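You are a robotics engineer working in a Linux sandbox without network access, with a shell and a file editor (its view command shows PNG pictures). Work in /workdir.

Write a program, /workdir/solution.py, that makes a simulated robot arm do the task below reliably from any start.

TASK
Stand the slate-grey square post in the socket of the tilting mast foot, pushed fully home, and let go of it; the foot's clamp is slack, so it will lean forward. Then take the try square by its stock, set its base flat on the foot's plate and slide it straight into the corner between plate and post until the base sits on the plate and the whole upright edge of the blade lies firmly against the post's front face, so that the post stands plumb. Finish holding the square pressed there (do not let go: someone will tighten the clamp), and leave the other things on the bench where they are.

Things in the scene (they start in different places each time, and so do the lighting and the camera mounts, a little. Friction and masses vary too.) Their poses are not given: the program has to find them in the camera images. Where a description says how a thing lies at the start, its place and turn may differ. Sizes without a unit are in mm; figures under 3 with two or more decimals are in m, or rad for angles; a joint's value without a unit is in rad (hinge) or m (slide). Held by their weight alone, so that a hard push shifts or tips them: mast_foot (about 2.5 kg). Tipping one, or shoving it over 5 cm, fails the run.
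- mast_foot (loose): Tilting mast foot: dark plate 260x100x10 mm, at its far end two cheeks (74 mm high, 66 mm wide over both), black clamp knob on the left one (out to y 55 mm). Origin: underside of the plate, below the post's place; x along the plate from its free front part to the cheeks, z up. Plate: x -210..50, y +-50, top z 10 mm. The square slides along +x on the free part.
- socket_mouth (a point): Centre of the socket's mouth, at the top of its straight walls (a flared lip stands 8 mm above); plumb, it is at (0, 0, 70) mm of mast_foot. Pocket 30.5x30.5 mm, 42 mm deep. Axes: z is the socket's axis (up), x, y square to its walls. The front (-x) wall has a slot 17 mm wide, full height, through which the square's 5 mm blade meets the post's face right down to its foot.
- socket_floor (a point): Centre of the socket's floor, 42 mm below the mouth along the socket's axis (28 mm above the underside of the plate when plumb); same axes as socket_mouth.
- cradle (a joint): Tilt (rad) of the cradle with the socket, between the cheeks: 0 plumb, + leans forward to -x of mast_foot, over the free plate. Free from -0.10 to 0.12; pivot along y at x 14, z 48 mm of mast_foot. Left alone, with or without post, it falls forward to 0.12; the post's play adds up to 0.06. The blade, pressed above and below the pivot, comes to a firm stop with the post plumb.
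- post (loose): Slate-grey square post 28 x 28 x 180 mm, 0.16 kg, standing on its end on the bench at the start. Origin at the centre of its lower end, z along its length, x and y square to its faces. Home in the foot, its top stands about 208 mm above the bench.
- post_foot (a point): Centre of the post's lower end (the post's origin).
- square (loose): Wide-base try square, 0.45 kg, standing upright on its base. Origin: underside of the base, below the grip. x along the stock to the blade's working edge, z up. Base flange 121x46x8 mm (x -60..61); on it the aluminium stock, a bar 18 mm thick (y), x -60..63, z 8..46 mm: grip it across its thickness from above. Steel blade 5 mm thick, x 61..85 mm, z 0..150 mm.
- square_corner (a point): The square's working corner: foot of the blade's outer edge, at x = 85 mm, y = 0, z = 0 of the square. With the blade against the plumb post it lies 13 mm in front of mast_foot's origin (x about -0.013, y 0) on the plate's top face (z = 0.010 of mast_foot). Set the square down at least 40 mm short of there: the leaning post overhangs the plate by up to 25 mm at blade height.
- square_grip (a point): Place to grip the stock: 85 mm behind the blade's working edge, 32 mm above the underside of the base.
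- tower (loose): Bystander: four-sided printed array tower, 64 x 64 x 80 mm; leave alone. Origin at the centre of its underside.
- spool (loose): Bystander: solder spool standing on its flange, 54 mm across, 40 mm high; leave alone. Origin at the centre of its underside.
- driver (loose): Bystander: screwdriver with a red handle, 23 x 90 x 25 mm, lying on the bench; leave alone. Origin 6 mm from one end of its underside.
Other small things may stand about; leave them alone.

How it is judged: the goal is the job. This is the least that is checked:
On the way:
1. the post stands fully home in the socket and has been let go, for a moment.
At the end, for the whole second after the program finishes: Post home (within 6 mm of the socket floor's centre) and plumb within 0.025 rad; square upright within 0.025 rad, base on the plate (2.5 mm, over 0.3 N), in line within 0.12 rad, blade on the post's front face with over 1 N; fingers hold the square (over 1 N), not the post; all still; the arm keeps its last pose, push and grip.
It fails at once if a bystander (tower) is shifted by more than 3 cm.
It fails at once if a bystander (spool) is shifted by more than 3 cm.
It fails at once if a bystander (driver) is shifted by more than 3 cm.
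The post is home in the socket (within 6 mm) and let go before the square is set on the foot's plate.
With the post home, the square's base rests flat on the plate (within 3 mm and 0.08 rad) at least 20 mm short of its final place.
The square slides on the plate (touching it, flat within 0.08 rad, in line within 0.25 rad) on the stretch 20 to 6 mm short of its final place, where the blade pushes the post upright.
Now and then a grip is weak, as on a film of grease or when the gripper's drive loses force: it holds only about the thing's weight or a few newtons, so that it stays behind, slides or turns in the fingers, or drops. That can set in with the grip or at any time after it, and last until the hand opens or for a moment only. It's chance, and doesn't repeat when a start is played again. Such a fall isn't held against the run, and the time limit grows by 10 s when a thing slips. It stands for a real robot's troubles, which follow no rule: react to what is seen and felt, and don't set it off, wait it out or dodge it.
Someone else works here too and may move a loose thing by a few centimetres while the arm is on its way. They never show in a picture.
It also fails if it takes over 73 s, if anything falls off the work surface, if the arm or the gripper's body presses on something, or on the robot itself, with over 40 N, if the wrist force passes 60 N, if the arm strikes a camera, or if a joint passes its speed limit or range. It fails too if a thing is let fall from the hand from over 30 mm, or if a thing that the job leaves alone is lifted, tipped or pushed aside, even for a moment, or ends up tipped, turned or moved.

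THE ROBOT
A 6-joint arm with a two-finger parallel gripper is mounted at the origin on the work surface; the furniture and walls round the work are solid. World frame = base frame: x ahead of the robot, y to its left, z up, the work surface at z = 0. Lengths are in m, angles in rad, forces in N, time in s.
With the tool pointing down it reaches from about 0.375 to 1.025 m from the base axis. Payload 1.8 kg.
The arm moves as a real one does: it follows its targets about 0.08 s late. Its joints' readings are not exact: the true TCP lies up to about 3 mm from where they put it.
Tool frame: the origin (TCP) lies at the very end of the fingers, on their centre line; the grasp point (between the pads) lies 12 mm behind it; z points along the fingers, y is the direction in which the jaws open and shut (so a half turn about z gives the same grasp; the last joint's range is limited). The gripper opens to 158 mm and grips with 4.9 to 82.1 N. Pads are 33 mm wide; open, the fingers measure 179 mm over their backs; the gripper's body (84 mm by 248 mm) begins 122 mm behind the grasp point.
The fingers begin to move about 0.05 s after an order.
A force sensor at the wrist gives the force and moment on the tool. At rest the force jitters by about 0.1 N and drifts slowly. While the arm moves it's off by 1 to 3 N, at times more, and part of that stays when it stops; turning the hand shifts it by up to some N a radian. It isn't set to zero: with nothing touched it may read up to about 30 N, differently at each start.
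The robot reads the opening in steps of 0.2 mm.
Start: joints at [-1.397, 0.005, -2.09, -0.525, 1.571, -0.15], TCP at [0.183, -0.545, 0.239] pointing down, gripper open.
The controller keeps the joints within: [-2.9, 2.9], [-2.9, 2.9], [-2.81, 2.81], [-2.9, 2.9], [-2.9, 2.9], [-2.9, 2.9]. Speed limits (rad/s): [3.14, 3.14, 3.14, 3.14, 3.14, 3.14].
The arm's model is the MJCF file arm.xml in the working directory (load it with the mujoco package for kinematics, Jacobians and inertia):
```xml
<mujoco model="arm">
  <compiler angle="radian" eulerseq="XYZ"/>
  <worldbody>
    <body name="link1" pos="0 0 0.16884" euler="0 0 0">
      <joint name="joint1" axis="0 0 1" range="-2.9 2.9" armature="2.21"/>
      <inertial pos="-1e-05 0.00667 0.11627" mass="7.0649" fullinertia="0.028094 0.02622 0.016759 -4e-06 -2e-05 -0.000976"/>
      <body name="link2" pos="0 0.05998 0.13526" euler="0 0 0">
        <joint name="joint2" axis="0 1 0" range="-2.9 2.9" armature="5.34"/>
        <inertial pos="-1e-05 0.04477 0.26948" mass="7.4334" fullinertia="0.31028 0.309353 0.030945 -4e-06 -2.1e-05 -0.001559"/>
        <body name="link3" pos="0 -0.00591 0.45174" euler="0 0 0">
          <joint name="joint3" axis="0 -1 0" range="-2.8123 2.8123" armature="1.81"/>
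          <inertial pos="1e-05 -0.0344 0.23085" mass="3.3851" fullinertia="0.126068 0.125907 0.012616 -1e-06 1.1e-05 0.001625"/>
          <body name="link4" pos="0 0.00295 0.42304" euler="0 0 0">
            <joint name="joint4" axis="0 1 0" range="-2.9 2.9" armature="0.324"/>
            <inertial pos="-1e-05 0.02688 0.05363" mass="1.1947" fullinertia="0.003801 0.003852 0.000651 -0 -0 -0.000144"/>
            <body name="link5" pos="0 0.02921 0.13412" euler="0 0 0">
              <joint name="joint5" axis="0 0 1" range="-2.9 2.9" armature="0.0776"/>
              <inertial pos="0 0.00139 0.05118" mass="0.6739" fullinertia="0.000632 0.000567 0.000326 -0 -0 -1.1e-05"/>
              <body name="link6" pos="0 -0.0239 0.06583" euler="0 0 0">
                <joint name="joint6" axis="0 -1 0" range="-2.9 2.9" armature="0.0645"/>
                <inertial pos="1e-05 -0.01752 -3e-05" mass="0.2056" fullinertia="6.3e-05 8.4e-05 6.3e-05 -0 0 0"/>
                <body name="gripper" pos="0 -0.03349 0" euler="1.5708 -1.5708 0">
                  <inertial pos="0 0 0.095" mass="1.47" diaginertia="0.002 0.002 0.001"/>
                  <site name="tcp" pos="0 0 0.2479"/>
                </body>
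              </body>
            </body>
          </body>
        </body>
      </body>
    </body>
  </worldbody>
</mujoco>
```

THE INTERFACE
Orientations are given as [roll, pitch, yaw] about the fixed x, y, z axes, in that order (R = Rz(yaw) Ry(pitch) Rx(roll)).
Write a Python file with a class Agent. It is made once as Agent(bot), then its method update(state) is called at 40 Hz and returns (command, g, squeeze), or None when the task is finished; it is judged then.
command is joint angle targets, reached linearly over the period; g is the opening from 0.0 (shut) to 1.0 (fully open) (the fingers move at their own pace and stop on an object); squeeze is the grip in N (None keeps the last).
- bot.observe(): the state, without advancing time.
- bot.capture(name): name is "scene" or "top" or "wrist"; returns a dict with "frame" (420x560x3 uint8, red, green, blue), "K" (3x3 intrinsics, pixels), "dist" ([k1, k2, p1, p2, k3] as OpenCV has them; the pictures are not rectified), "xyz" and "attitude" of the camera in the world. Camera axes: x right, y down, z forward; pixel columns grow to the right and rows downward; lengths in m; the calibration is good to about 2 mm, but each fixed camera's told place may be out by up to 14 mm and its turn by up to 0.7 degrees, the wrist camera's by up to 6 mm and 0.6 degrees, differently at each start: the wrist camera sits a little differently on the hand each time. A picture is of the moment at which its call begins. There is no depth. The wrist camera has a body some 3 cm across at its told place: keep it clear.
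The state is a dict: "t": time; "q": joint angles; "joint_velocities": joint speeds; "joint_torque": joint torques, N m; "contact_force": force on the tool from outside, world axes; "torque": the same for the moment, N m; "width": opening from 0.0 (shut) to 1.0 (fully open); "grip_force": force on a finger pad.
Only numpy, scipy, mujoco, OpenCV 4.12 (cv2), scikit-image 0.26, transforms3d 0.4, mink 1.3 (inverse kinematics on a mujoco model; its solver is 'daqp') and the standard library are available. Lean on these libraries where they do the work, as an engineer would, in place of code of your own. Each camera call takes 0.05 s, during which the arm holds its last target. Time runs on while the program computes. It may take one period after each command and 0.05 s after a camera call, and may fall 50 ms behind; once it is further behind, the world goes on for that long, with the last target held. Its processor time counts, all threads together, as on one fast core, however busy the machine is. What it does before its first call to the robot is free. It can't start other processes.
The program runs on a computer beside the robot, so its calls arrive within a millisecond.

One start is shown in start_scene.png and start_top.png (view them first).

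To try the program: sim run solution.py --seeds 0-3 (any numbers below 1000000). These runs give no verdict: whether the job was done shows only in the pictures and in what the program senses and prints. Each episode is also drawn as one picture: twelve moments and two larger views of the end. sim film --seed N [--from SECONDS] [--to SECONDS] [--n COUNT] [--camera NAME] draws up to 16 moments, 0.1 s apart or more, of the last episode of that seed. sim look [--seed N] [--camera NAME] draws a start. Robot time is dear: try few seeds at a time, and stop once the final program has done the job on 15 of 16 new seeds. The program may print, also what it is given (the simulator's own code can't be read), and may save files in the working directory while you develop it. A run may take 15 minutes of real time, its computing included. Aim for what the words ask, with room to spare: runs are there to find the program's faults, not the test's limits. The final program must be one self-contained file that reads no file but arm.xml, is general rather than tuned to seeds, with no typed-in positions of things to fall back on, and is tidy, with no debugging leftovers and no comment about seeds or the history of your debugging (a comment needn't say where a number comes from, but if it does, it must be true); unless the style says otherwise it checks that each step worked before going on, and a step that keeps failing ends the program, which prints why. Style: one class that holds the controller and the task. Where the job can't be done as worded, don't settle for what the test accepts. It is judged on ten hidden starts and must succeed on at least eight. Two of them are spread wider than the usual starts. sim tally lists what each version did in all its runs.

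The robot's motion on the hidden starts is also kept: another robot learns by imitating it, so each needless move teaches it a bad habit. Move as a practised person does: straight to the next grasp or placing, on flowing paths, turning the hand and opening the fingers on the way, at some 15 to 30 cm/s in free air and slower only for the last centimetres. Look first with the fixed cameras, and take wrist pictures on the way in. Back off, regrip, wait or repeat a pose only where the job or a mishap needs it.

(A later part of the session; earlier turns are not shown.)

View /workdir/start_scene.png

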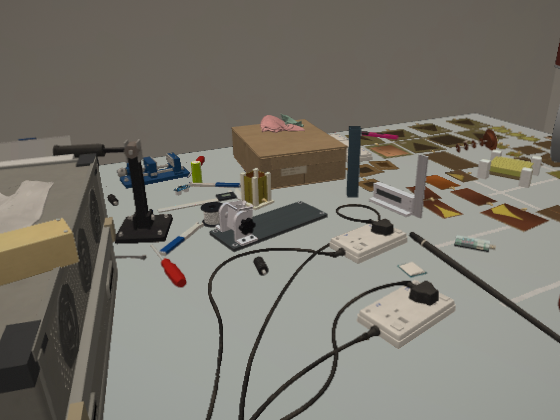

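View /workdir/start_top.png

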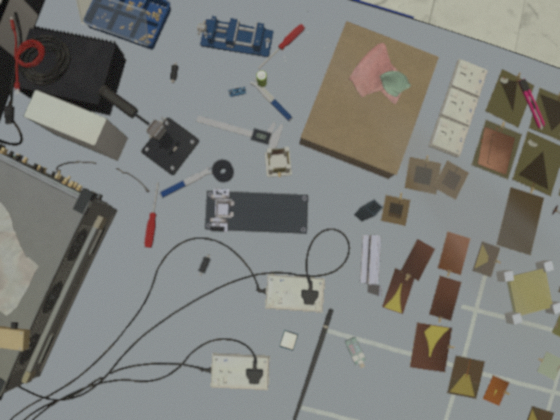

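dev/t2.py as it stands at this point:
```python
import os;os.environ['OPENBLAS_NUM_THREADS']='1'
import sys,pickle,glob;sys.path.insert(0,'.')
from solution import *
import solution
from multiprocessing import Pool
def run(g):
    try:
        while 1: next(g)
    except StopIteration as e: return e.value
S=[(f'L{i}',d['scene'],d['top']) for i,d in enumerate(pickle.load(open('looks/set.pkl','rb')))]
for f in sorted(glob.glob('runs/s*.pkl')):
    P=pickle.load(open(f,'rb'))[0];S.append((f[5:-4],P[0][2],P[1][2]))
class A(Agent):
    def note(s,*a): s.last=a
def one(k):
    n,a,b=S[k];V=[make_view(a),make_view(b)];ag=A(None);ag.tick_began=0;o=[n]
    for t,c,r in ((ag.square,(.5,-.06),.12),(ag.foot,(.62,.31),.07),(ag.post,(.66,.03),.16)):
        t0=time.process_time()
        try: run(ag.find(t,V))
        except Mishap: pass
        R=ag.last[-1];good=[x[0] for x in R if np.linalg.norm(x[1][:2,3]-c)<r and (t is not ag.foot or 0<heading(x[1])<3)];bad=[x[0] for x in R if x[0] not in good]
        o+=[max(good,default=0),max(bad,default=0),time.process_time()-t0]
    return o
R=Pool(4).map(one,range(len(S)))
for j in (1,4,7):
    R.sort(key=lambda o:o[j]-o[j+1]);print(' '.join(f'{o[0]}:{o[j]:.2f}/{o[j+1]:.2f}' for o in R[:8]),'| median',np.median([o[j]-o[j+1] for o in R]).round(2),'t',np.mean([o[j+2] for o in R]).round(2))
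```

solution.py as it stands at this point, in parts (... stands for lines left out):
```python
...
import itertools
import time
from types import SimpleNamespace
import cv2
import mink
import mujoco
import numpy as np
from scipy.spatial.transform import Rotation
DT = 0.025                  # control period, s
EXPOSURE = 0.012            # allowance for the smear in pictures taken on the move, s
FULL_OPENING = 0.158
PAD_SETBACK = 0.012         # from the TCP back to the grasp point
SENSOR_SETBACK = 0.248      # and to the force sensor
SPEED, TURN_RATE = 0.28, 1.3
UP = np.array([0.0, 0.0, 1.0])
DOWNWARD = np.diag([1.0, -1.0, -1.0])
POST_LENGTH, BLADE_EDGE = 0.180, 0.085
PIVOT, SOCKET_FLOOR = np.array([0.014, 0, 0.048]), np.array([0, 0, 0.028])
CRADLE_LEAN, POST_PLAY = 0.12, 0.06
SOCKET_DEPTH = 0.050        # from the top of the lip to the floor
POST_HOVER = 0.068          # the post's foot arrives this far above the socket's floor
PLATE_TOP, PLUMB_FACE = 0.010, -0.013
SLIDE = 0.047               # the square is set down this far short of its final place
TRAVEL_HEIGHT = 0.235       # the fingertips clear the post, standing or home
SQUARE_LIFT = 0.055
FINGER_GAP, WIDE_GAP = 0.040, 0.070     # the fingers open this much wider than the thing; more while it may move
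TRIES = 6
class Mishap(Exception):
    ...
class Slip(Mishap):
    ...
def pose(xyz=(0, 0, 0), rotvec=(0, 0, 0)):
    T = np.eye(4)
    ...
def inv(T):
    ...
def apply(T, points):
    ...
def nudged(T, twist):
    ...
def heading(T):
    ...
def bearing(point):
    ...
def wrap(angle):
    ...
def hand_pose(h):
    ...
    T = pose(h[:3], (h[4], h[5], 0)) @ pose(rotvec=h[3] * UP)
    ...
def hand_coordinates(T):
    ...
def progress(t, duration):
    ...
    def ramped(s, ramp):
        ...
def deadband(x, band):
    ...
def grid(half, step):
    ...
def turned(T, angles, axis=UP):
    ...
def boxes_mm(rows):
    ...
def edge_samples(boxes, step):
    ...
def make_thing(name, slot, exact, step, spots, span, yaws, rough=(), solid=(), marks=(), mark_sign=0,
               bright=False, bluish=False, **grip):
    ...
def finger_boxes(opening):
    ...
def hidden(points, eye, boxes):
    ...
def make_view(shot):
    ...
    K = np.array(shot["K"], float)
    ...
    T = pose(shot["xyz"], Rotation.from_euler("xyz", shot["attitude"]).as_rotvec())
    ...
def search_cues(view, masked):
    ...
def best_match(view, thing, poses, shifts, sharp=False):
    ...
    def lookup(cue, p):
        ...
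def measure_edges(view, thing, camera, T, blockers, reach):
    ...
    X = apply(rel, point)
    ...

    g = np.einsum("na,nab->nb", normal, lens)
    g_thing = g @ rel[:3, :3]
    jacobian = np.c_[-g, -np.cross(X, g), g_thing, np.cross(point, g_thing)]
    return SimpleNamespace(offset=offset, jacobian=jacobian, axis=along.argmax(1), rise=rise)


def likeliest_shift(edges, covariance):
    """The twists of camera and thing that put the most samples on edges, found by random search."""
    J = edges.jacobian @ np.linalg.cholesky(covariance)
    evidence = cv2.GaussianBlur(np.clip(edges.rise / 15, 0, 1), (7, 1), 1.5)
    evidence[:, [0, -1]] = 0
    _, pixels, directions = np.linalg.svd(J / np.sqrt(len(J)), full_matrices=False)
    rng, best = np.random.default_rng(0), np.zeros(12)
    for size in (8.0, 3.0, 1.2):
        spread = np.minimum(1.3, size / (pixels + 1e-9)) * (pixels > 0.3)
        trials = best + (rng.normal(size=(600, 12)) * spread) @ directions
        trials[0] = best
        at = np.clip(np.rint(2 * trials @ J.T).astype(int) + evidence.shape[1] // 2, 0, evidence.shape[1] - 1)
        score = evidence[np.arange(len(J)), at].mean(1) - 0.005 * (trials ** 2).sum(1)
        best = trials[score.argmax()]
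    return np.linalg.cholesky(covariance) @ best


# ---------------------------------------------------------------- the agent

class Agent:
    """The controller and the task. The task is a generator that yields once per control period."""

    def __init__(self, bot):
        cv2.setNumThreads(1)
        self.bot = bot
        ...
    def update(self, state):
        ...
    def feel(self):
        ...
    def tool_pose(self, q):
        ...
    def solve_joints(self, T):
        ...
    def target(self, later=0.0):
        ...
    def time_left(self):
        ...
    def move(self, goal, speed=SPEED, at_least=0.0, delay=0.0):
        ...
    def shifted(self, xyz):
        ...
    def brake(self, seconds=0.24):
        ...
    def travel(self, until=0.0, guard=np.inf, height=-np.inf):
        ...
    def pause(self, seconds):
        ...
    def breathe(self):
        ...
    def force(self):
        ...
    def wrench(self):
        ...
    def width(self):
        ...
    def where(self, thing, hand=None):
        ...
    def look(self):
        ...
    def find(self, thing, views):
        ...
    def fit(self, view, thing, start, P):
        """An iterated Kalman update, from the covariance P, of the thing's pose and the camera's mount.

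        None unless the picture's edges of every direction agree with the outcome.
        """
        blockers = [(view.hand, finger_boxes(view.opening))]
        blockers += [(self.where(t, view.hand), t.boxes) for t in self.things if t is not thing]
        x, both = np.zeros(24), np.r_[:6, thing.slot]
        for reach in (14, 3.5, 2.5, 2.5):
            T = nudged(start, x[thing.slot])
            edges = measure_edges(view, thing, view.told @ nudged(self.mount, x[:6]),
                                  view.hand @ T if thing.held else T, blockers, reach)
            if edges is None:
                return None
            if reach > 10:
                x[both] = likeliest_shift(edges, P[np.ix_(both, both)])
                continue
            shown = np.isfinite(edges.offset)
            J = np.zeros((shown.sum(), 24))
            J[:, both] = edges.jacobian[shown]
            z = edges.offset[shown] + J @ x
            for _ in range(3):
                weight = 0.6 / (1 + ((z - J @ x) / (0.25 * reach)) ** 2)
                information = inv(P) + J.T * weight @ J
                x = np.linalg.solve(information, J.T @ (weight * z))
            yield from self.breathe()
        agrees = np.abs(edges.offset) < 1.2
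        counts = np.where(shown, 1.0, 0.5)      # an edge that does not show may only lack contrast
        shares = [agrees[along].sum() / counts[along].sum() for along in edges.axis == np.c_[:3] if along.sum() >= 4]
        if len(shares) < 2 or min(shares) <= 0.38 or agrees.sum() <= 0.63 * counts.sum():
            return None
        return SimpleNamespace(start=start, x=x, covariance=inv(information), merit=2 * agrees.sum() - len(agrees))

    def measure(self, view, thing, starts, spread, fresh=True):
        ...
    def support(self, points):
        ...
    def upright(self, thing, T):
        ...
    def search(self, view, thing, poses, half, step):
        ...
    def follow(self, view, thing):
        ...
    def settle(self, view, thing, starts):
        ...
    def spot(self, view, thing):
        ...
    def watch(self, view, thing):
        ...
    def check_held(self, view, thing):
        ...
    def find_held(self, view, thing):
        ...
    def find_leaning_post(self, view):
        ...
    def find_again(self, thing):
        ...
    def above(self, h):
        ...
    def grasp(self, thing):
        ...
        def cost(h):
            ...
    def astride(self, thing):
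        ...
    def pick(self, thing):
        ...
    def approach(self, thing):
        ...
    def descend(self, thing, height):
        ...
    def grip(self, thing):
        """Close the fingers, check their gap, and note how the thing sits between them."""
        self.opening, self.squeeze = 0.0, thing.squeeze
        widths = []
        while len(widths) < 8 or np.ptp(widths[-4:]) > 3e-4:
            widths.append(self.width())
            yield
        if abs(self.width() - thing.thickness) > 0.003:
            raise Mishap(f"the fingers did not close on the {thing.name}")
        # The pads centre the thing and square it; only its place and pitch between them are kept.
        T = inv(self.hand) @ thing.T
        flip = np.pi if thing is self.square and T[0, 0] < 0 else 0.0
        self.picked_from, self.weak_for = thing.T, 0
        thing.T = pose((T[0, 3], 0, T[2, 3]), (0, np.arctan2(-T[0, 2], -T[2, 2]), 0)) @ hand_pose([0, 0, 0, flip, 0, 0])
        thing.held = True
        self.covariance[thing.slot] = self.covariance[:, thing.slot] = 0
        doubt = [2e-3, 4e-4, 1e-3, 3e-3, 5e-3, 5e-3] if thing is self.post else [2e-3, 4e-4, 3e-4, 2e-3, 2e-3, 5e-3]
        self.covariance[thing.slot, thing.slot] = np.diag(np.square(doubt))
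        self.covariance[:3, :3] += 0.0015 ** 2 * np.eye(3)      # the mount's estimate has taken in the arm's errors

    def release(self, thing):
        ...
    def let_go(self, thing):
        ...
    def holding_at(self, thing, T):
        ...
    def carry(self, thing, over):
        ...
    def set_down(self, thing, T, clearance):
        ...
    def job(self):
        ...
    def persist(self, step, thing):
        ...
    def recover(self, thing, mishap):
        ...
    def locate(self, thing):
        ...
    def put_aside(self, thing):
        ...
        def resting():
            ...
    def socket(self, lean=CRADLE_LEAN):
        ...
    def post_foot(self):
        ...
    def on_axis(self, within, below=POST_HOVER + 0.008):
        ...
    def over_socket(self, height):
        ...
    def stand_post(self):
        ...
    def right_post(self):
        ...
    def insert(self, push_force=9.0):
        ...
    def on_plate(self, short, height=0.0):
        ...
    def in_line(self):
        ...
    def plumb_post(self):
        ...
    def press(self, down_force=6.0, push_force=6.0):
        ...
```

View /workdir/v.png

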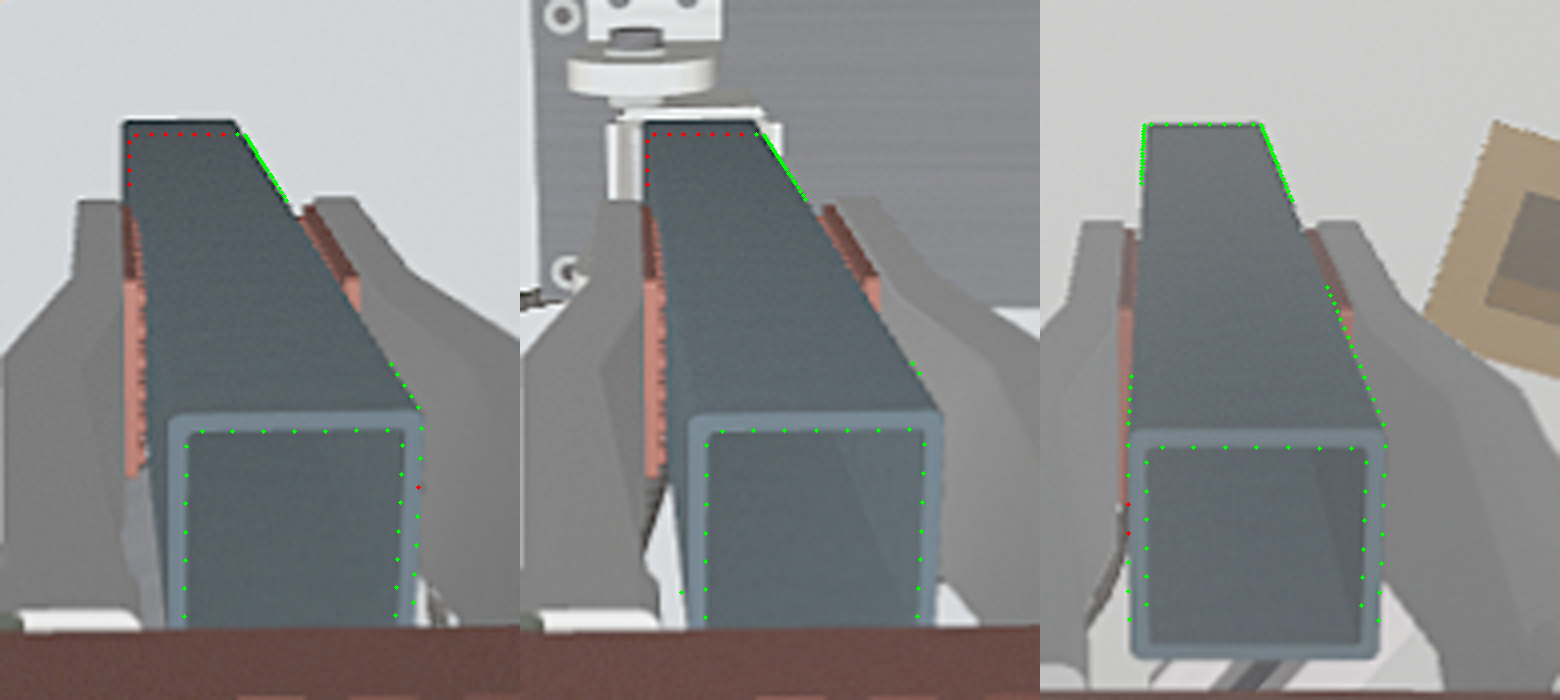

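```bash
cd /workdir && ls runs | tr '\n' ' '; cat > dev/held.py <<'P'
import sys,pickle,copy,numpy as np,subprocess,re
src=subprocess.run(['python','dev/instr.py'],capture_output=True,text=True).stdout
G={};exec(src,G);globals().update({k:v for k,v in G.items() if k[0]!='_'})
class A(Agent):
    def note(s,*a):
        if a[0]=='fit': s.fits.append(a)
    def breathe(s): return;yield
def run(g):
    try:
        while True: next(g)
    except StopIteration as e: return e.value
cache={}
def replay(seed,err=None,verbose=False,ref=None):
    if seed not in cache:
        P,L,N,M=pickle.load(open(f'runs/s{seed}.pkl','rb'))
        a=A(None);a.fits=[];vs=[make_view(p[2]) for p in P[:2]]
        for th in a.things: run(a.find(th,vs))
        cache[seed]=P,L,N,M,[th.T for th in a.things],[make_view(p[2]) for p in P[:12]]
    P,L,N,M,T0,V=cache[seed]
    a=A(None);a.fits=[]
    for th,T in zip(a.things,T0): th.T=T.copy()
    tg=[t for t,x,_ in N if x[:4]=='grip'][0];ti=[t for t,x,_ in N if x[:3]=='ins'][0]
    ts=np.array([l[0]['t'] for l in L]);res=[]
    for i,(n,t,d,h,w) in enumerate(P[:12]):
        if n!='wrist' or t>ti: continue
        v=copy.copy(V[i]);v.hand,v.opening=h,w
        if err is not None: v.told=v.told@ref@inv(err)
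        st=L[np.abs(ts-t).argmin()][0];v.smear=np.linalg.norm((a.tool_pose(st['q']+EXPOSURE*np.array(st['joint_velocities']))-h)[:3]@(.1,0,0,1))
        if t>tg and not a.post.held:
            l=L[np.abs(ts-tg).argmin()];a.state,a.hand=l[0],l[2];run(a.grip(a.post))
        a.hand=h
        if not a.post.held:
            if not run(a.watch(v,a.post)): return 'lost'
        else:
            try: run(a.check_held(v,a.post))
            except Slip: return 'slip'
            f=[f for f in a.fits if f[1]=='post'][-1];res.append(f[3])
            if verbose: print('   ',f[3:9])
            run(a.watch(v,a.foot))
    return a.post_foot()*1000,np.array(res),a.mount,a.post.T
if __name__=='__main__':
    np.set_printoptions(precision=2,suppress=True)
    n=int(sys.argv[1]);bad=tot=0
    for s in sys.argv[2:]:
        r=replay(s)
        if isinstance(r,str): print(s,r);continue
        rng=np.random.default_rng(1);D=[];F=[]
        for k in range(n):
            u,w=rng.normal(size=(2,3));e=pose(u/np.linalg.norm(u)*rng.uniform(.003,.007),w/np.linalg.norm(w)*rng.uniform(.004,.011))
            q=replay(s,e,ref=r[2])
            if isinstance(q,str): F.append(q)
            else: D.append(np.r_[q[0]-r[0],q[1].min()])
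        D=np.array(D).reshape(-1,4);b=(np.hypot(D[:,0],D[:,1])>1.2).sum();bad+=b+len(F);tot+=n
        print(s,r[0],r[1],'mount',r[2][:3,3]*1000,Rotation.from_matrix(r[2][:3,:3]).as_rotvec()*1000,'pitch',round(r[3][0,2],3),'| maxdev',np.abs(D[:,:3]).max(0,initial=0),'minagree',D[:,3].min(initial=1).round(2),'bad',b,F)
    print(bad,tot)
P
time python dev/held.py 12 20 21 22 24 25 26 27 104 105
```

```text
s0.pkl s1.pkl s10.pkl s104.pkl s105.pkl s11.pkl s12.pkl s13.pkl s14.pkl s15.pkl s16.pkl s17.pkl s18.pkl s2.pkl s20.pkl s21.pkl s22.pkl s23.pkl s24.pkl s25.pkl s26.pkl s27.pkl s3.pkl s4.pkl s5.pkl s6.pkl s7.pkl s8.pkl s9.pkl 20 [-15.92   0.41  65.11] [1.   0.99 0.97] mount [-0.66 -0.07  0.45] [5.86 4.23 1.37] pitch -0.002 | maxdev [0.15 0.35 0.43] minagree 0.95 bad 0 []
21 [-2.7  -7.16 68.18] [0.98 1.   0.98] mount [1.25 0.04 0.04] [-1.24 -8.45  3.59] pitch 0.001 | maxdev [0.24 0.25 1.04] minagree 0.92 bad 0 []
22 [-7.78  3.42 68.34] [1.   1.   0.95] mount [-0.68 -1.07 -2.98] [-4.24  0.03 -0.58] pitch -0.0 | maxdev [0.11 0.37 0.17] minagree 0.94 bad 0 []
24 [-6.43  4.52 66.24] [0.97 0.97 0.96] mount [ 4.26  0.08 -3.6 ] [-3.44 -0.56 -1.51] pitch -0.007 | maxdev [0.31 0.35 0.64] minagree 0.87 bad 0 []
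25 [-4.62  0.59 70.51] [0.73 0.86 0.86] mount [ 2.48 -1.03 -0.48] [-5.91  1.83  0.71] pitch -0.031 | maxdev [0.72 0.61 3.1 ] minagree 0.83 bad 0 []
26 [ 0.35  3.48 66.74] [1.   0.99 1.  ] mount [ 0.56 -0.23 -0.46] [ 1.77  4.   -0.46] pitch 0.002 | maxdev [0.76 0.48 0.34] minagree 0.97 bad 0 []
27 [-0.13 -3.04 68.23] [0.86 0.92 0.94] mount [-1.72 -0.45 -3.34] [-2.96 -7.87  9.45] pitch -0.01 | maxdev [0.28 0.65 1.61] minagree 0.79 bad 0 ['slip', 'slip']
104 [-4.32  0.8  68.45] [0.99 1.   0.97] mount [ 2.69 -0.49  0.02] [-1.95 -7.86 -0.44] pitch -0.003 | maxdev [0.28 0.17 0.37] minagree 0.92 bad 0 []
105 [-1.14 -3.93 67.52] [0.86 0.87 0.86] mount [-5.24 -0.71 -1.01] [ 1.52 -0.03  2.38] pitch 0.018 | maxdev [2.09 3.67 1.16] minagree 0.7 bad 4 ['lost', 'slip']
8 108

real	0m26.328s
user	1m37.586s
sys	0m0.324s
```

```bash
cd /workdir && cp solution.py /tmp/base.py; export OMP_NUM_THREADS=1 OPENBLAS_NUM_THREADS=1
try(){ mkdir -p /tmp/x$1; rm -rf /tmp/x$1/*; ln -s /workdir/{dev,runs,arm.xml} /tmp/x$1/; sed -e "$2" /tmp/base.py > /tmp/x$1/solution.py; (cd /tmp/x$1; python dev/held.py 24 5 6 8 10 12 15 24 25 27 105 > out 2>&1) & }
A='s/doubt = \[2e-3, 4e-4, 1e-3, 3e-3, 5e-3, 5e-3\]/doubt = [2e-3, 4e-4, 1e-3, 3e-3, 0.015, 5e-3]/'
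B='s/for reach in (14, 3.5, 2.5, 2.5)/for reach in (14, 7, 3.5, 2.5, 2.5)/'
C='s/score = evidence\[np.arange(len(J)), at\].mean(1)/score = evidence[np.arange(len(J)), at] @ weight/; s/    rng, best = np.random/    weight = np.bincount(edges.axis)[edges.axis] ** -0.5; weight \/= weight.sum()\n&/'
try 0 ''; try 1 "$A"; try 2 "$B"; try 3 "$A;$B"; try 4 "$A;$B;$C"; try 5 "$C"; wait; for i in 0 1 2 3 4 5; do echo == $i; sed 's/\] \[.*mount/ /; s/ .*pitch/ pitch/' /tmp/x$i/out; done
```

```text
== 0
5 pitch -0.005 | maxdev [0.28 0.3  0.51] minagree 0.86 bad 0 []
6 pitch 0.001 | maxdev [0.15 0.4  1.  ] minagree 0.74 bad 0 []
8 pitch -0.0 | maxdev [0.3  0.5  0.45] minagree 0.94 bad 0 []
10 pitch 0.005 | maxdev [0.69 0.82 1.25] minagree 0.83 bad 0 []
12 pitch -0.0 | maxdev [0.7  0.51 1.16] minagree 0.88 bad 0 []
15 pitch -0.007 | maxdev [1.84 0.63 6.35] minagree 0.78 bad 1 []
24 pitch -0.007 | maxdev [0.31 0.44 0.76] minagree 0.87 bad 0 []
25 pitch -0.031 | maxdev [0.72 0.61 3.1 ] minagree 0.71 bad 0 []
27 pitch -0.01 | maxdev [0.3  0.65 1.61] minagree 0.79 bad 0 ['slip', 'slip']
105 pitch 0.018 | maxdev [2.09 4.02 2.36] minagree 0.69 bad 10 ['lost', 'slip', 'slip', 'lost', 'slip']
18 240
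== 1
5 pitch -0.006 | maxdev [0.26 0.27 0.48] minagree 0.86 bad 0 []
6 pitch 0.001 | maxdev [0.15 0.42 1.  ] minagree 0.97 bad 0 []
8 pitch -0.0 | maxdev [0.29 0.45 0.44] minagree 0.95 bad 0 []
10 pitch 0.006 | maxdev [0.38 0.43 0.64] minagree 0.84 bad 0 []
12 pitch -0.001 | maxdev [0.7  0.46 1.24] minagree 0.91 bad 0 []
15 pitch -0.008 | maxdev [1.86 1.34 6.74] minagree 0.78 bad 6 ['slip', 'slip']
24 pitch -0.008 | maxdev [0.31 0.4  0.77] minagree 0.87 bad 0 []
25 pitch -0.004 | maxdev [0.88 0.96 2.78] minagree 0.69 bad 0 ['slip', 'slip']
27 pitch -0.012 | maxdev [0.41 0.58 4.01] minagree 0.78 bad 0 []
105 pitch 0.021 | maxdev [2.21 4.04 1.41] minagree 0.7 bad 11 ['slip', 'slip', 'slip', 'slip', 'slip', 'slip', 'slip']
28 240
== 2
5 pitch -0.005 | maxdev [0.27 0.28 0.49] minagree 0.86 bad 0 []
6 pitch 0.001 | maxdev [0.15 0.39 1.  ] minagree 0.97 bad 0 []
8 pitch -0.0 | maxdev [0.29 0.45 0.41] minagree 0.94 bad 0 []
10 pitch 0.006 | maxdev [0.34 0.4  0.66] minagree 0.94 bad 0 []
12 pitch -0.0 | maxdev [0.74 0.51 1.19] minagree 0.88 bad 0 []
15 pitch -0.004 | maxdev [1.84 1.06 5.08] minagree 0.82 bad 5 []
24 pitch -0.007 | maxdev [0.31 0.43 0.71] minagree 0.87 bad 0 []
25 pitch -0.002 | maxdev [0.15 0.6  1.94] minagree 0.89 bad 0 []
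27 pitch -0.011 | maxdev [0.47 0.66 4.09] minagree 0.76 bad 0 ['slip', 'slip']
105 slip
7 216
== 3
5 pitch -0.006 | maxdev [0.26 0.63 1.43] minagree 0.87 bad 0 []
6 pitch 0.001 | maxdev [0.16 0.41 0.99] minagree 0.97 bad 0 []
8 pitch -0.0 | maxdev [0.25 0.4  0.41] minagree 0.96 bad 0 []
10 pitch 0.006 | maxdev [0.27 0.41 0.7 ] minagree 0.94 bad 0 []
12 pitch -0.0 | maxdev [0.72 0.48 1.2 ] minagree 0.88 bad 0 []
15 pitch -0.007 | maxdev [2.03 1.43 6.65] minagree 0.75 bad 7 []
24 pitch -0.008 | maxdev [0.32 0.41 0.75] minagree 0.87 bad 0 []
25 pitch -0.002 | maxdev [0.49 0.74 1.99] minagree 0.75 bad 0 ['slip']
27 pitch -0.013 | maxdev [0.34 0.6  4.04] minagree 0.78 bad 0 []
105 pitch 0.022 | maxdev [2.41 4.53 2.  ] minagree 0.64 bad 9 ['slip', 'slip', 'slip', 'slip', 'slip', 'slip', 'slip', 'slip']
25 240
== 4
5 pitch -0.006 | maxdev [0.24 0.65 1.45] minagree 0.87 bad 0 []
6 pitch 0.001 | maxdev [0.16 0.41 0.99] minagree 0.97 bad 0 []
8 pitch -0.0 | maxdev [0.25 0.41 0.41] minagree 0.96 bad 0 []
10 pitch 0.006 | maxdev [0.27 0.43 0.71] minagree 0.94 bad 0 []
12 pitch -0.001 | maxdev [0.72 0.47 1.21] minagree 0.9 bad 0 []
15 pitch -0.005 | maxdev [1.97 1.24 5.43] minagree 0.78 bad 5 []
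24 pitch -0.008 | maxdev [0.32 0.41 0.77] minagree 0.87 bad 0 []
25 pitch -0.002 | maxdev [0.4  0.56 1.8 ] minagree 0.79 bad 0 ['slip']
27 pitch -0.013 | maxdev [0.38 0.6  4.03] minagree 0.78 bad 0 []
105 pitch 0.001 | maxdev [3.3  6.44 2.99] minagree 0.66 bad 4 ['slip', 'slip', 'slip', 'slip', 'slip', 'slip', 'slip', 'slip', 'slip', 'slip', 'slip']
21 240
== 5
5 pitch -0.005 | maxdev [0.28 0.29 0.56] minagree 0.86 bad 0 []
6 pitch 0.001 | maxdev [0.15 0.39 1.  ] minagree 0.97 bad 0 []
8 pitch -0.0 | maxdev [0.3  0.5  0.46] minagree 0.94 bad 0 []
10 pitch 0.005 | maxdev [0.31 0.42 0.95] minagree 0.84 bad 0 []
12 pitch -0.0 | maxdev [0.71 0.53 1.16] minagree 0.88 bad 0 []
15 pitch -0.007 | maxdev [1.94 1.19 6.55] minagree 0.75 bad 4 []
24 pitch -0.007 | maxdev [0.32 0.44 0.75] minagree 0.87 bad 0 []
25 pitch -0.002 | maxdev [0.48 0.56 1.33] minagree 0.69 bad 0 []
27 pitch -0.01 | maxdev [0.55 0.64 4.42] minagree 0.75 bad 0 ['slip', 'slip']
105 pitch 0.003 | maxdev [1.24 3.79 3.42] minagree 0.67 bad 3 ['slip', 'slip', 'slip', 'slip', 'slip', 'slip', 'slip', 'slip', 'slip', 'lost', 'slip', 'slip']
21 240
```

```bash
cd /workdir && export OMP_NUM_THREADS=1 OPENBLAS_NUM_THREADS=1
cat > /tmp/var.py <<'P'
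import sys
s=open('/tmp/base.py').read()
reaches,sizes,n,bal,blur=sys.argv[1:6]
s=s.replace('(14, 3.5, 2.5, 2.5)',reaches)
i=s.index('def likeliest_shift');j=s.index('# ---------------------------------------------------------------- the agent')
s=s[:i]+f'''def likeliest_shift(edges, covariance):
    root = np.linalg.cholesky(covariance)
    J = edges.jacobian @ root
    weight = np.bincount(edges.axis)[edges.axis] ** -{bal}
    _, pixels, directions = np.linalg.svd(J / np.sqrt(len(J)), full_matrices=False)
    rng, best = np.random.default_rng(0), np.zeros((1, 12))
    for size in {sizes}:
        evidence = cv2.GaussianBlur(np.clip(edges.rise / 15, 0, 1), (0, 1), max(1.5, {blur} * size))
        evidence[:, [0, -1]] = 0
        evidence /= max(evidence.max(), 1e-3)
        spread = np.minimum(1.3, size / (pixels + 1e-9)) * (pixels > 0.3)
        trials = np.resize(best, ({n}, 12)) + (rng.normal(size=({n}, 12)) * spread) @ directions
        trials[:len(best)] = best
        at = np.clip(np.rint(2 * trials @ J.T).astype(int) + evidence.shape[1] // 2, 0, evidence.shape[1] - 1)
        score = evidence[np.arange(len(J)), at] @ weight / weight.sum() - 0.005 * (trials ** 2).sum(1)
        best = trials[np.argsort(-score)[:{sys.argv[6]}]]
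    return root @ best[0]


'''+s[j:]
print(s)
P
try(){ k=$1; shift; mkdir -p /tmp/x$k; rm -rf /tmp/x$k/*; ln -s /workdir/{dev,runs,arm.xml} /tmp/x$k/; python /tmp/var.py "$@" > /tmp/x$k/solution.py; (cd /tmp/x$k; python dev/held.py 24 6 10 15 25 27 105 > out 2>&1) & }
try 0 '(24,3.5,2.5,2.5)' '(12,5,2.5,1.2)' 600 0 0 1
try 1 '(24,3.5,2.5,2.5)' '(12,5,2.5,1.2)' 600 0.5 0.5 1
try 2 '(24,3.5,2.5,2.5)' '(12,5,2.5,1.2)' 600 0.5 0.5 10
try 3 '(24,5,3.5,2.5)' '(12,5,2.5,1.2)' 600 0.5 0.5 10
try 4 '(24,5,3.5,2.5)' '(12,4,2,1.2,0.7)' 600 0.5 0 10
try 5 '(14,5,3.5,2.5)' '(8,4,2,1)' 600 0.5 0.5 10
wait; for i in 0 1 2 3 4 5; do echo == $i; sed 's/\] \[.*mount/ /; s/ .*pitch/ pitch/' /tmp/x$i/out; done
```

```text
== 0
6 pitch 0.001 | maxdev [0.15 0.39 0.98] minagree 0.97 bad 0 []
10 pitch 0.005 | maxdev [0.34 0.42 0.78] minagree 0.83 bad 0 []
15 pitch -0.007 | maxdev [1.88 0.72 6.16] minagree 0.8 bad 2 []
25 pitch -0.002 | maxdev [0.15 0.26 0.93] minagree 0.86 bad 0 []
27 pitch -0.01 | maxdev [0.52 0.63 5.8 ] minagree 0.75 bad 0 ['slip', 'slip']
105 pitch 0.018 | maxdev [1.98 3.64 2.26] minagree 0.64 bad 6 ['slip', 'slip', 'lost', 'slip']
14 144
== 1
6 pitch 0.001 | maxdev [0.15 0.38 0.98] minagree 0.97 bad 0 []
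10 pitch 0.005 | maxdev [0.36 0.4  0.66] minagree 0.83 bad 0 []
15 pitch -0.007 | maxdev [1.86 0.71 6.42] minagree 0.79 bad 2 []
25 pitch -0.002 | maxdev [0.66 0.76 1.87] minagree 0.71 bad 0 []
27 pitch -0.01 | maxdev [0.57 0.64 5.73] minagree 0.79 bad 0 ['slip', 'slip']
105 pitch 0.018 | maxdev [2.13 3.91 1.63] minagree 0.72 bad 8 ['slip', 'slip', 'slip', 'slip']
16 144
== 2
6 pitch 0.001 | maxdev [0.15 0.39 0.98] minagree 0.97 bad 0 []
10 pitch 0.005 | maxdev [0.35 0.42 1.05] minagree 0.83 bad 0 []
15 pitch -0.007 | maxdev [1.91 1.17 6.17] minagree 0.78 bad 3 []
25 pitch -0.002 | maxdev [0.18 0.36 1.29] minagree 0.87 bad 0 []
27 pitch -0.01 | maxdev [0.53 0.62 5.7 ] minagree 0.75 bad 0 ['slip', 'slip']
105 pitch 0.017 | maxdev [1.86 3.85 1.52] minagree 0.72 bad 7 ['slip', 'slip', 'slip', 'slip']
16 144
== 3
6 pitch 0.001 | maxdev [0.14 0.4  1.  ] minagree 0.96 bad 0 []
10 pitch 0.006 | maxdev [0.34 0.4  0.64] minagree 0.92 bad 0 []
15 pitch -0.0 | maxdev [1.02 0.67 4.21] minagree 0.78 bad 0 []
25 pitch -0.002 | maxdev [0.14 0.27 1.39] minagree 0.9 bad 0 []
27 pitch -0.011 | maxdev [0.37 0.65 2.34] minagree 0.75 bad 0 []
105 pitch 0.011 | maxdev [1.25 2.58 1.74] minagree 0.67 bad 16 ['slip', 'slip']
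18 144
== 4
6 pitch 0.001 | maxdev [0.14 0.39 1.01] minagree 0.97 bad 0 []
10 pitch 0.005 | maxdev [0.36 0.4  0.68] minagree 0.92 bad 0 []
15 pitch -0.001 | maxdev [1.51 0.62 4.2 ] minagree 0.78 bad 1 []
25 pitch -0.002 | maxdev [0.14 0.28 1.41] minagree 0.93 bad 0 []
27 pitch -0.011 | maxdev [0.37 0.65 3.67] minagree 0.79 bad 0 []
105 pitch 0.011 | maxdev [1.23 2.69 1.62] minagree 0.66 bad 17 ['slip', 'slip']
20 144
== 5
6 pitch 0.001 | maxdev [0.16 0.39 0.99] minagree 0.97 bad 0 []
10 pitch 0.006 | maxdev [0.36 0.4  0.66] minagree 0.91 bad 0 []
15 pitch -0.0 | maxdev [1.49 0.65 3.94] minagree 0.78 bad 1 []
25 pitch -0.002 | maxdev [0.14 0.29 1.01] minagree 0.94 bad 0 ['slip']
27 pitch -0.011 | maxdev [0.37 0.65 3.68] minagree 0.79 bad 0 []
105 pitch 0.002 | maxdev [1.45 3.5  2.17] minagree 0.65 bad 9 ['slip', 'slip', 'slip', 'slip', 'slip', 'slip']
17 144
```

```bash
cd /tmp/x5 && export OMP_NUM_THREADS=1; cat out | tail -2; cat > t.py <<'P'
import sys;sys.argv=['x'];exec(open('dev/held.py').read().split("if __name__")[0])
np.set_printoptions(precision=3,suppress=True,linewidth=200)
def note(s,*a):
    if a[0]=='fit':
        s.fits.append(a);print(a[1:9]);print('     mount',s.mount[:3,3]*1000,Rotation.from_matrix(s.mount[:3,:3]).as_rotvec()*1000,'sd',np.sqrt(np.diag(s.covariance))[:6]*1000)
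A.note=note
r=replay('105');print(r)
P
python t.py | sed 's/array//g;s/np.float64//g'; cd /workdir; python - <<'P'
import pickle,glob,cv2,numpy as np
for f in sorted(glob.glob('runs/s*.pkl')):
    M=pickle.load(open(f,'rb'))[3];r=cv2.Rodrigues(M[:3,:3])[0].ravel();print(f,(M[:3,3]*1000).round(1),(r*1000).round(1))
P
```

```text
105 [-0.13 -6.8  66.22] [0.73 0.89 0.97] mount [-4.49  1.11 -1.45] [0.32 0.74 3.37] pitch 0.002 | maxdev [1.45 3.5  2.17] minagree 0.65 bad 9 ['slip', 'slip', 'slip', 'slip', 'slip', 'slip']
17 144
('post', False, (0.9300699300699301), 143, ([0.727, 0.789, 1.   ]), ([ 0.167,  0.815, -0.676]), ([-0.   ,  0.   , -0.051]), ([ 0.049,  0.369, -2.716]))
     mount [0. 0. 0.] [0. 0. 0.] sd [3. 3. 3. 6. 6. 6.]
('post', False, (0.9320987654320988), 162, ([0.8  , 0.867, 0.99 ]), ([-2.278, -0.428, -0.254]), ([-0.   , -0.   ,  0.031]), ([-0.027,  0.276, -0.998]))
     mount [ 0.049  0.369 -2.716] [-0.683 -1.93  -1.155] sd [2.699 2.674 2.486 4.081 3.386 5.882]
('post', False, (0.5272727272727272), 162, ([0.125, 0.571, 0.603]), ([1.271, 2.676, 0.082]), ([ 0., -0.,  0.]), ([ 0.028, -0.051,  0.198]))
     mount [ 0.024  0.644 -3.715] [-0.736 -0.372 -0.258] sd [2.703 2.67  1.963 3.172 2.721 5.86 ]
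('post', False, (0.9721362229102167), 162, ([1.   , 0.881, 0.99 ]), ([0.637, 0.635, 0.187]), ([-0.   ,  0.001,  0.001]), ([ 0.266, -0.244,  0.26 ]))
     mount [ 0.024  0.644 -3.715] [-0.736 -0.372 -0.258] sd [2.703 2.67  1.963 3.172 2.721 5.86 ]
('post', True, (0.725925925925926), 78, ([0.526, 0.75 , 0.822]), ([ 0.526, -0.076,  0.509]), ([0.005, 0.01 , 0.   ]), ([-3.92 ,  0.869,  1.81 ]))
     mount [ 0.29   0.399 -3.455] [-1.02  -1.753 -0.644] sd [2.867 2.833 2.109 2.603 2.184 5.819]
('post', True, (0.8888888888888888), 63, ([0.625, 1.   , 0.969]), ([-0.393, -0.038,  0.178]), ([ 0.002, -0.012,  0.001]), ([-0.445, -0.106, -0.519]))
     mount [-3.633  1.273 -1.653] [ 0.598 -0.234  0.74 ] sd [0.815 1.803 1.622 2.502 2.092 5.646]
('foot', False, (0.9876543209876543), 81, ([0.979, 1.   ]), ([-0.12 , -0.252,  0.519]), ([0.   , 0.   , 0.002]), ([ 0.059, -0.016,  0.576]))
     mount [-4.078  1.166 -2.172] [0.157 0.242 2.121] sd [0.819 1.82  1.572 2.541 2.11  5.556]
('post', True, (0.96875), 64, ([1.   , 1.   , 0.939]), ([-0.134, -0.038,  0.052]), ([0.003, 0.   , 0.   ]), ([-0.548, -0.008, -0.154]))
     mount [-4.018  1.15  -1.596] [0.357 0.153 2.29 ] sd [0.862 1.786 1.214 2.546 2.144 5.529]
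('foot', False, (0.9942196531791907), 87, ([0.991, 1.   ]), ([-0.411, -0.841,  0.299]), ([-0.   ,  0.   , -0.001]), ([ 0.081, -0.03 ,  0.295]))
     mount [-4.567  1.141 -1.749] [0.373 1.004 3.218] sd [0.812 1.801 1.202 2.587 2.135 5.379]
(([-0.128, -6.802, 66.217]), ([0.726, 0.889, 0.969]), ([[ 1.   , -0.003,  0.001, -0.004],
       [ 0.003,  1.   , -0.   ,  0.001],
       [-0.001,  0.   ,  1.   , -0.001],
       [ 0.   ,  0.   ,  0.   ,  1.   ]]), ([[ 1.   , -0.001,  0.002, -0.002],
       [-0.001, -1.   ,  0.01 ,  0.   ],
       [ 0.002, -0.01 , -1.   ,  0.089],
       [ 0.   ,  0.   ,  0.   ,  1.   ]]))
runs/s0.pkl [-2.2 -3.4 -0.6] [2.8 5.4 1.8]
runs/s1.pkl [ 4.4 -1.8 -1.1] [ 3.6 -2.8  1. ]
runs/s10.pkl [ 3.8 -1.6 -4.4] [-0.3 -0.4 -0.2]
runs/s104.pkl [ 2.8 -2.6 -0.3] [-1.4 -6.2 -1.4]
runs/s105.pkl [-4.4 -1.5  1. ] [ 0.5 -1.4  5.8]
runs/s11.pkl [-0.4 -2.1 -3.6] [ 2.2 -7.8 -3.4]
runs/s12.pkl [ 0.2 -0.5  2.2] [ 2.1  4.1 -2.5]
runs/s13.pkl [-2.1 -1.4  3.2] [-4.4 -4.9 -3.8]
runs/s14.pkl [-1.6 -1.1 -0.8] [-1.5  4.3  3.4]
runs/s15.pkl [ 5.4 -1.9  1.4] [ 8.3  2.2 -4.9]
runs/s16.pkl [ 1.6 -3.8  0.1] [ 3.2 -4.2 -1.6]
runs/s17.pkl [1.7 0.6 2.3] [ 0.3 -4.2 -5.6]
runs/s18.pkl [-1.1 -3.   0.7] [ 1.8  1.8 -4.8]
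runs/s2.pkl [-0.3 -2.7 -3.2] [ 2.1 -3.  -4.4]
runs/s20.pkl [-0.3 -0.4  1.2] [6.6 2.9 2.5]
runs/s21.pkl [1.2 0.3 0.3] [-0.9 -7.6  1. ]
runs/s22.pkl [ 0.1 -2.  -2.5] [-4.1 -2.8  3.1]
runs/s23.pkl [-0.2 -0.4  2.7] [ 5.7 -3.6 -5.2]
runs/s24.pkl [ 4.9 -0.2 -2.7] [-3.2  1.9 -2.4]
runs/s25.pkl [ 3.3 -3.5 -0.9] [-4.4  4.6  1. ]
runs/s26.pkl [ 1.2 -1.8  0.3] [ 3.5  3.7 -2.8]
runs/s27.pkl [-1.9  0.  -3.9] [-2.4 -8.2  3.3]
runs/s3.pkl [-0.2 -0.1  0.7] [ 2.6  2.8 -0.1]
runs/s4.pkl [ 0.3  1.9 -4.3] [ 1.4 -0.3  2.4]
runs/s5.pkl [-1.2  1.8 -2.6] [-0.8 -1.1 -6.3]
runs/s6.pkl [-1.6 -1.8  2.1] [2.8 1.2 0.6]
runs/s7.pkl [ 2.6 -0.3  0.5] [ 5.1 -4.8  2.8]
runs/s8.pkl [ 2.9 -2.6 -1.3] [ 3.5 -5.3 -5.9]
runs/s9.pkl [-1.5 -2.7  0.3] [-5.8 -3.1  1.3]
```

```bash
cd /tmp/x5 && export OMP_NUM_THREADS=1; cat > t2.py <<'P'
import sys;sys.argv=['x'];exec(open('dev/held.py').read().split("if __name__")[0])
out=[]
def note(s,*a):
    if a[0]=='fit':
        s.fits.append(a)
        if a[1]=='post' and a[2]:
            v,e=a[-2:];im=(255*(v.image[:,:,::-1]/255.)**.6).astype(np.uint8)
            x0,y0,k=265,185,5;im=cv2.resize(im[y0:335,x0:375],None,fx=k,fy=k,interpolation=cv2.INTER_CUBIC)
            for (u,w),o in zip(e.uv,e.offset): cv2.circle(im,(int((u-x0+.5)*k),int((w-y0+.5)*k)),2,(0,255,0) if abs(o)<1.2 else (0,0,255),-1)
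            out.append(im)
A.note=note
r=replay('105');cv2.imwrite('/workdir/v.png',np.hstack(out))
P,L,N,M=cache['105'][:4];print((inv(P[5][3])@make_view(P[5][2]).told).round(4),P[5][2]['K'])
P
python t2.py
```

View /workdir/v.png

```text
[[-2.000e-04 -9.779e-01 -2.093e-01  7.110e-02]
 [ 1.000e+00 -4.000e-04  9.000e-04 -1.440e-02]
 [-9.000e-04 -2.093e-01  9.779e-01 -2.280e-01]
 [ 0.000e+00  0.000e+00  0.000e+00  1.000e+00]] [[335.36181186   0.         280.79621635]
 [  0.         335.36181186 210.48897303]
 [  0.           0.           1.        ]]
```

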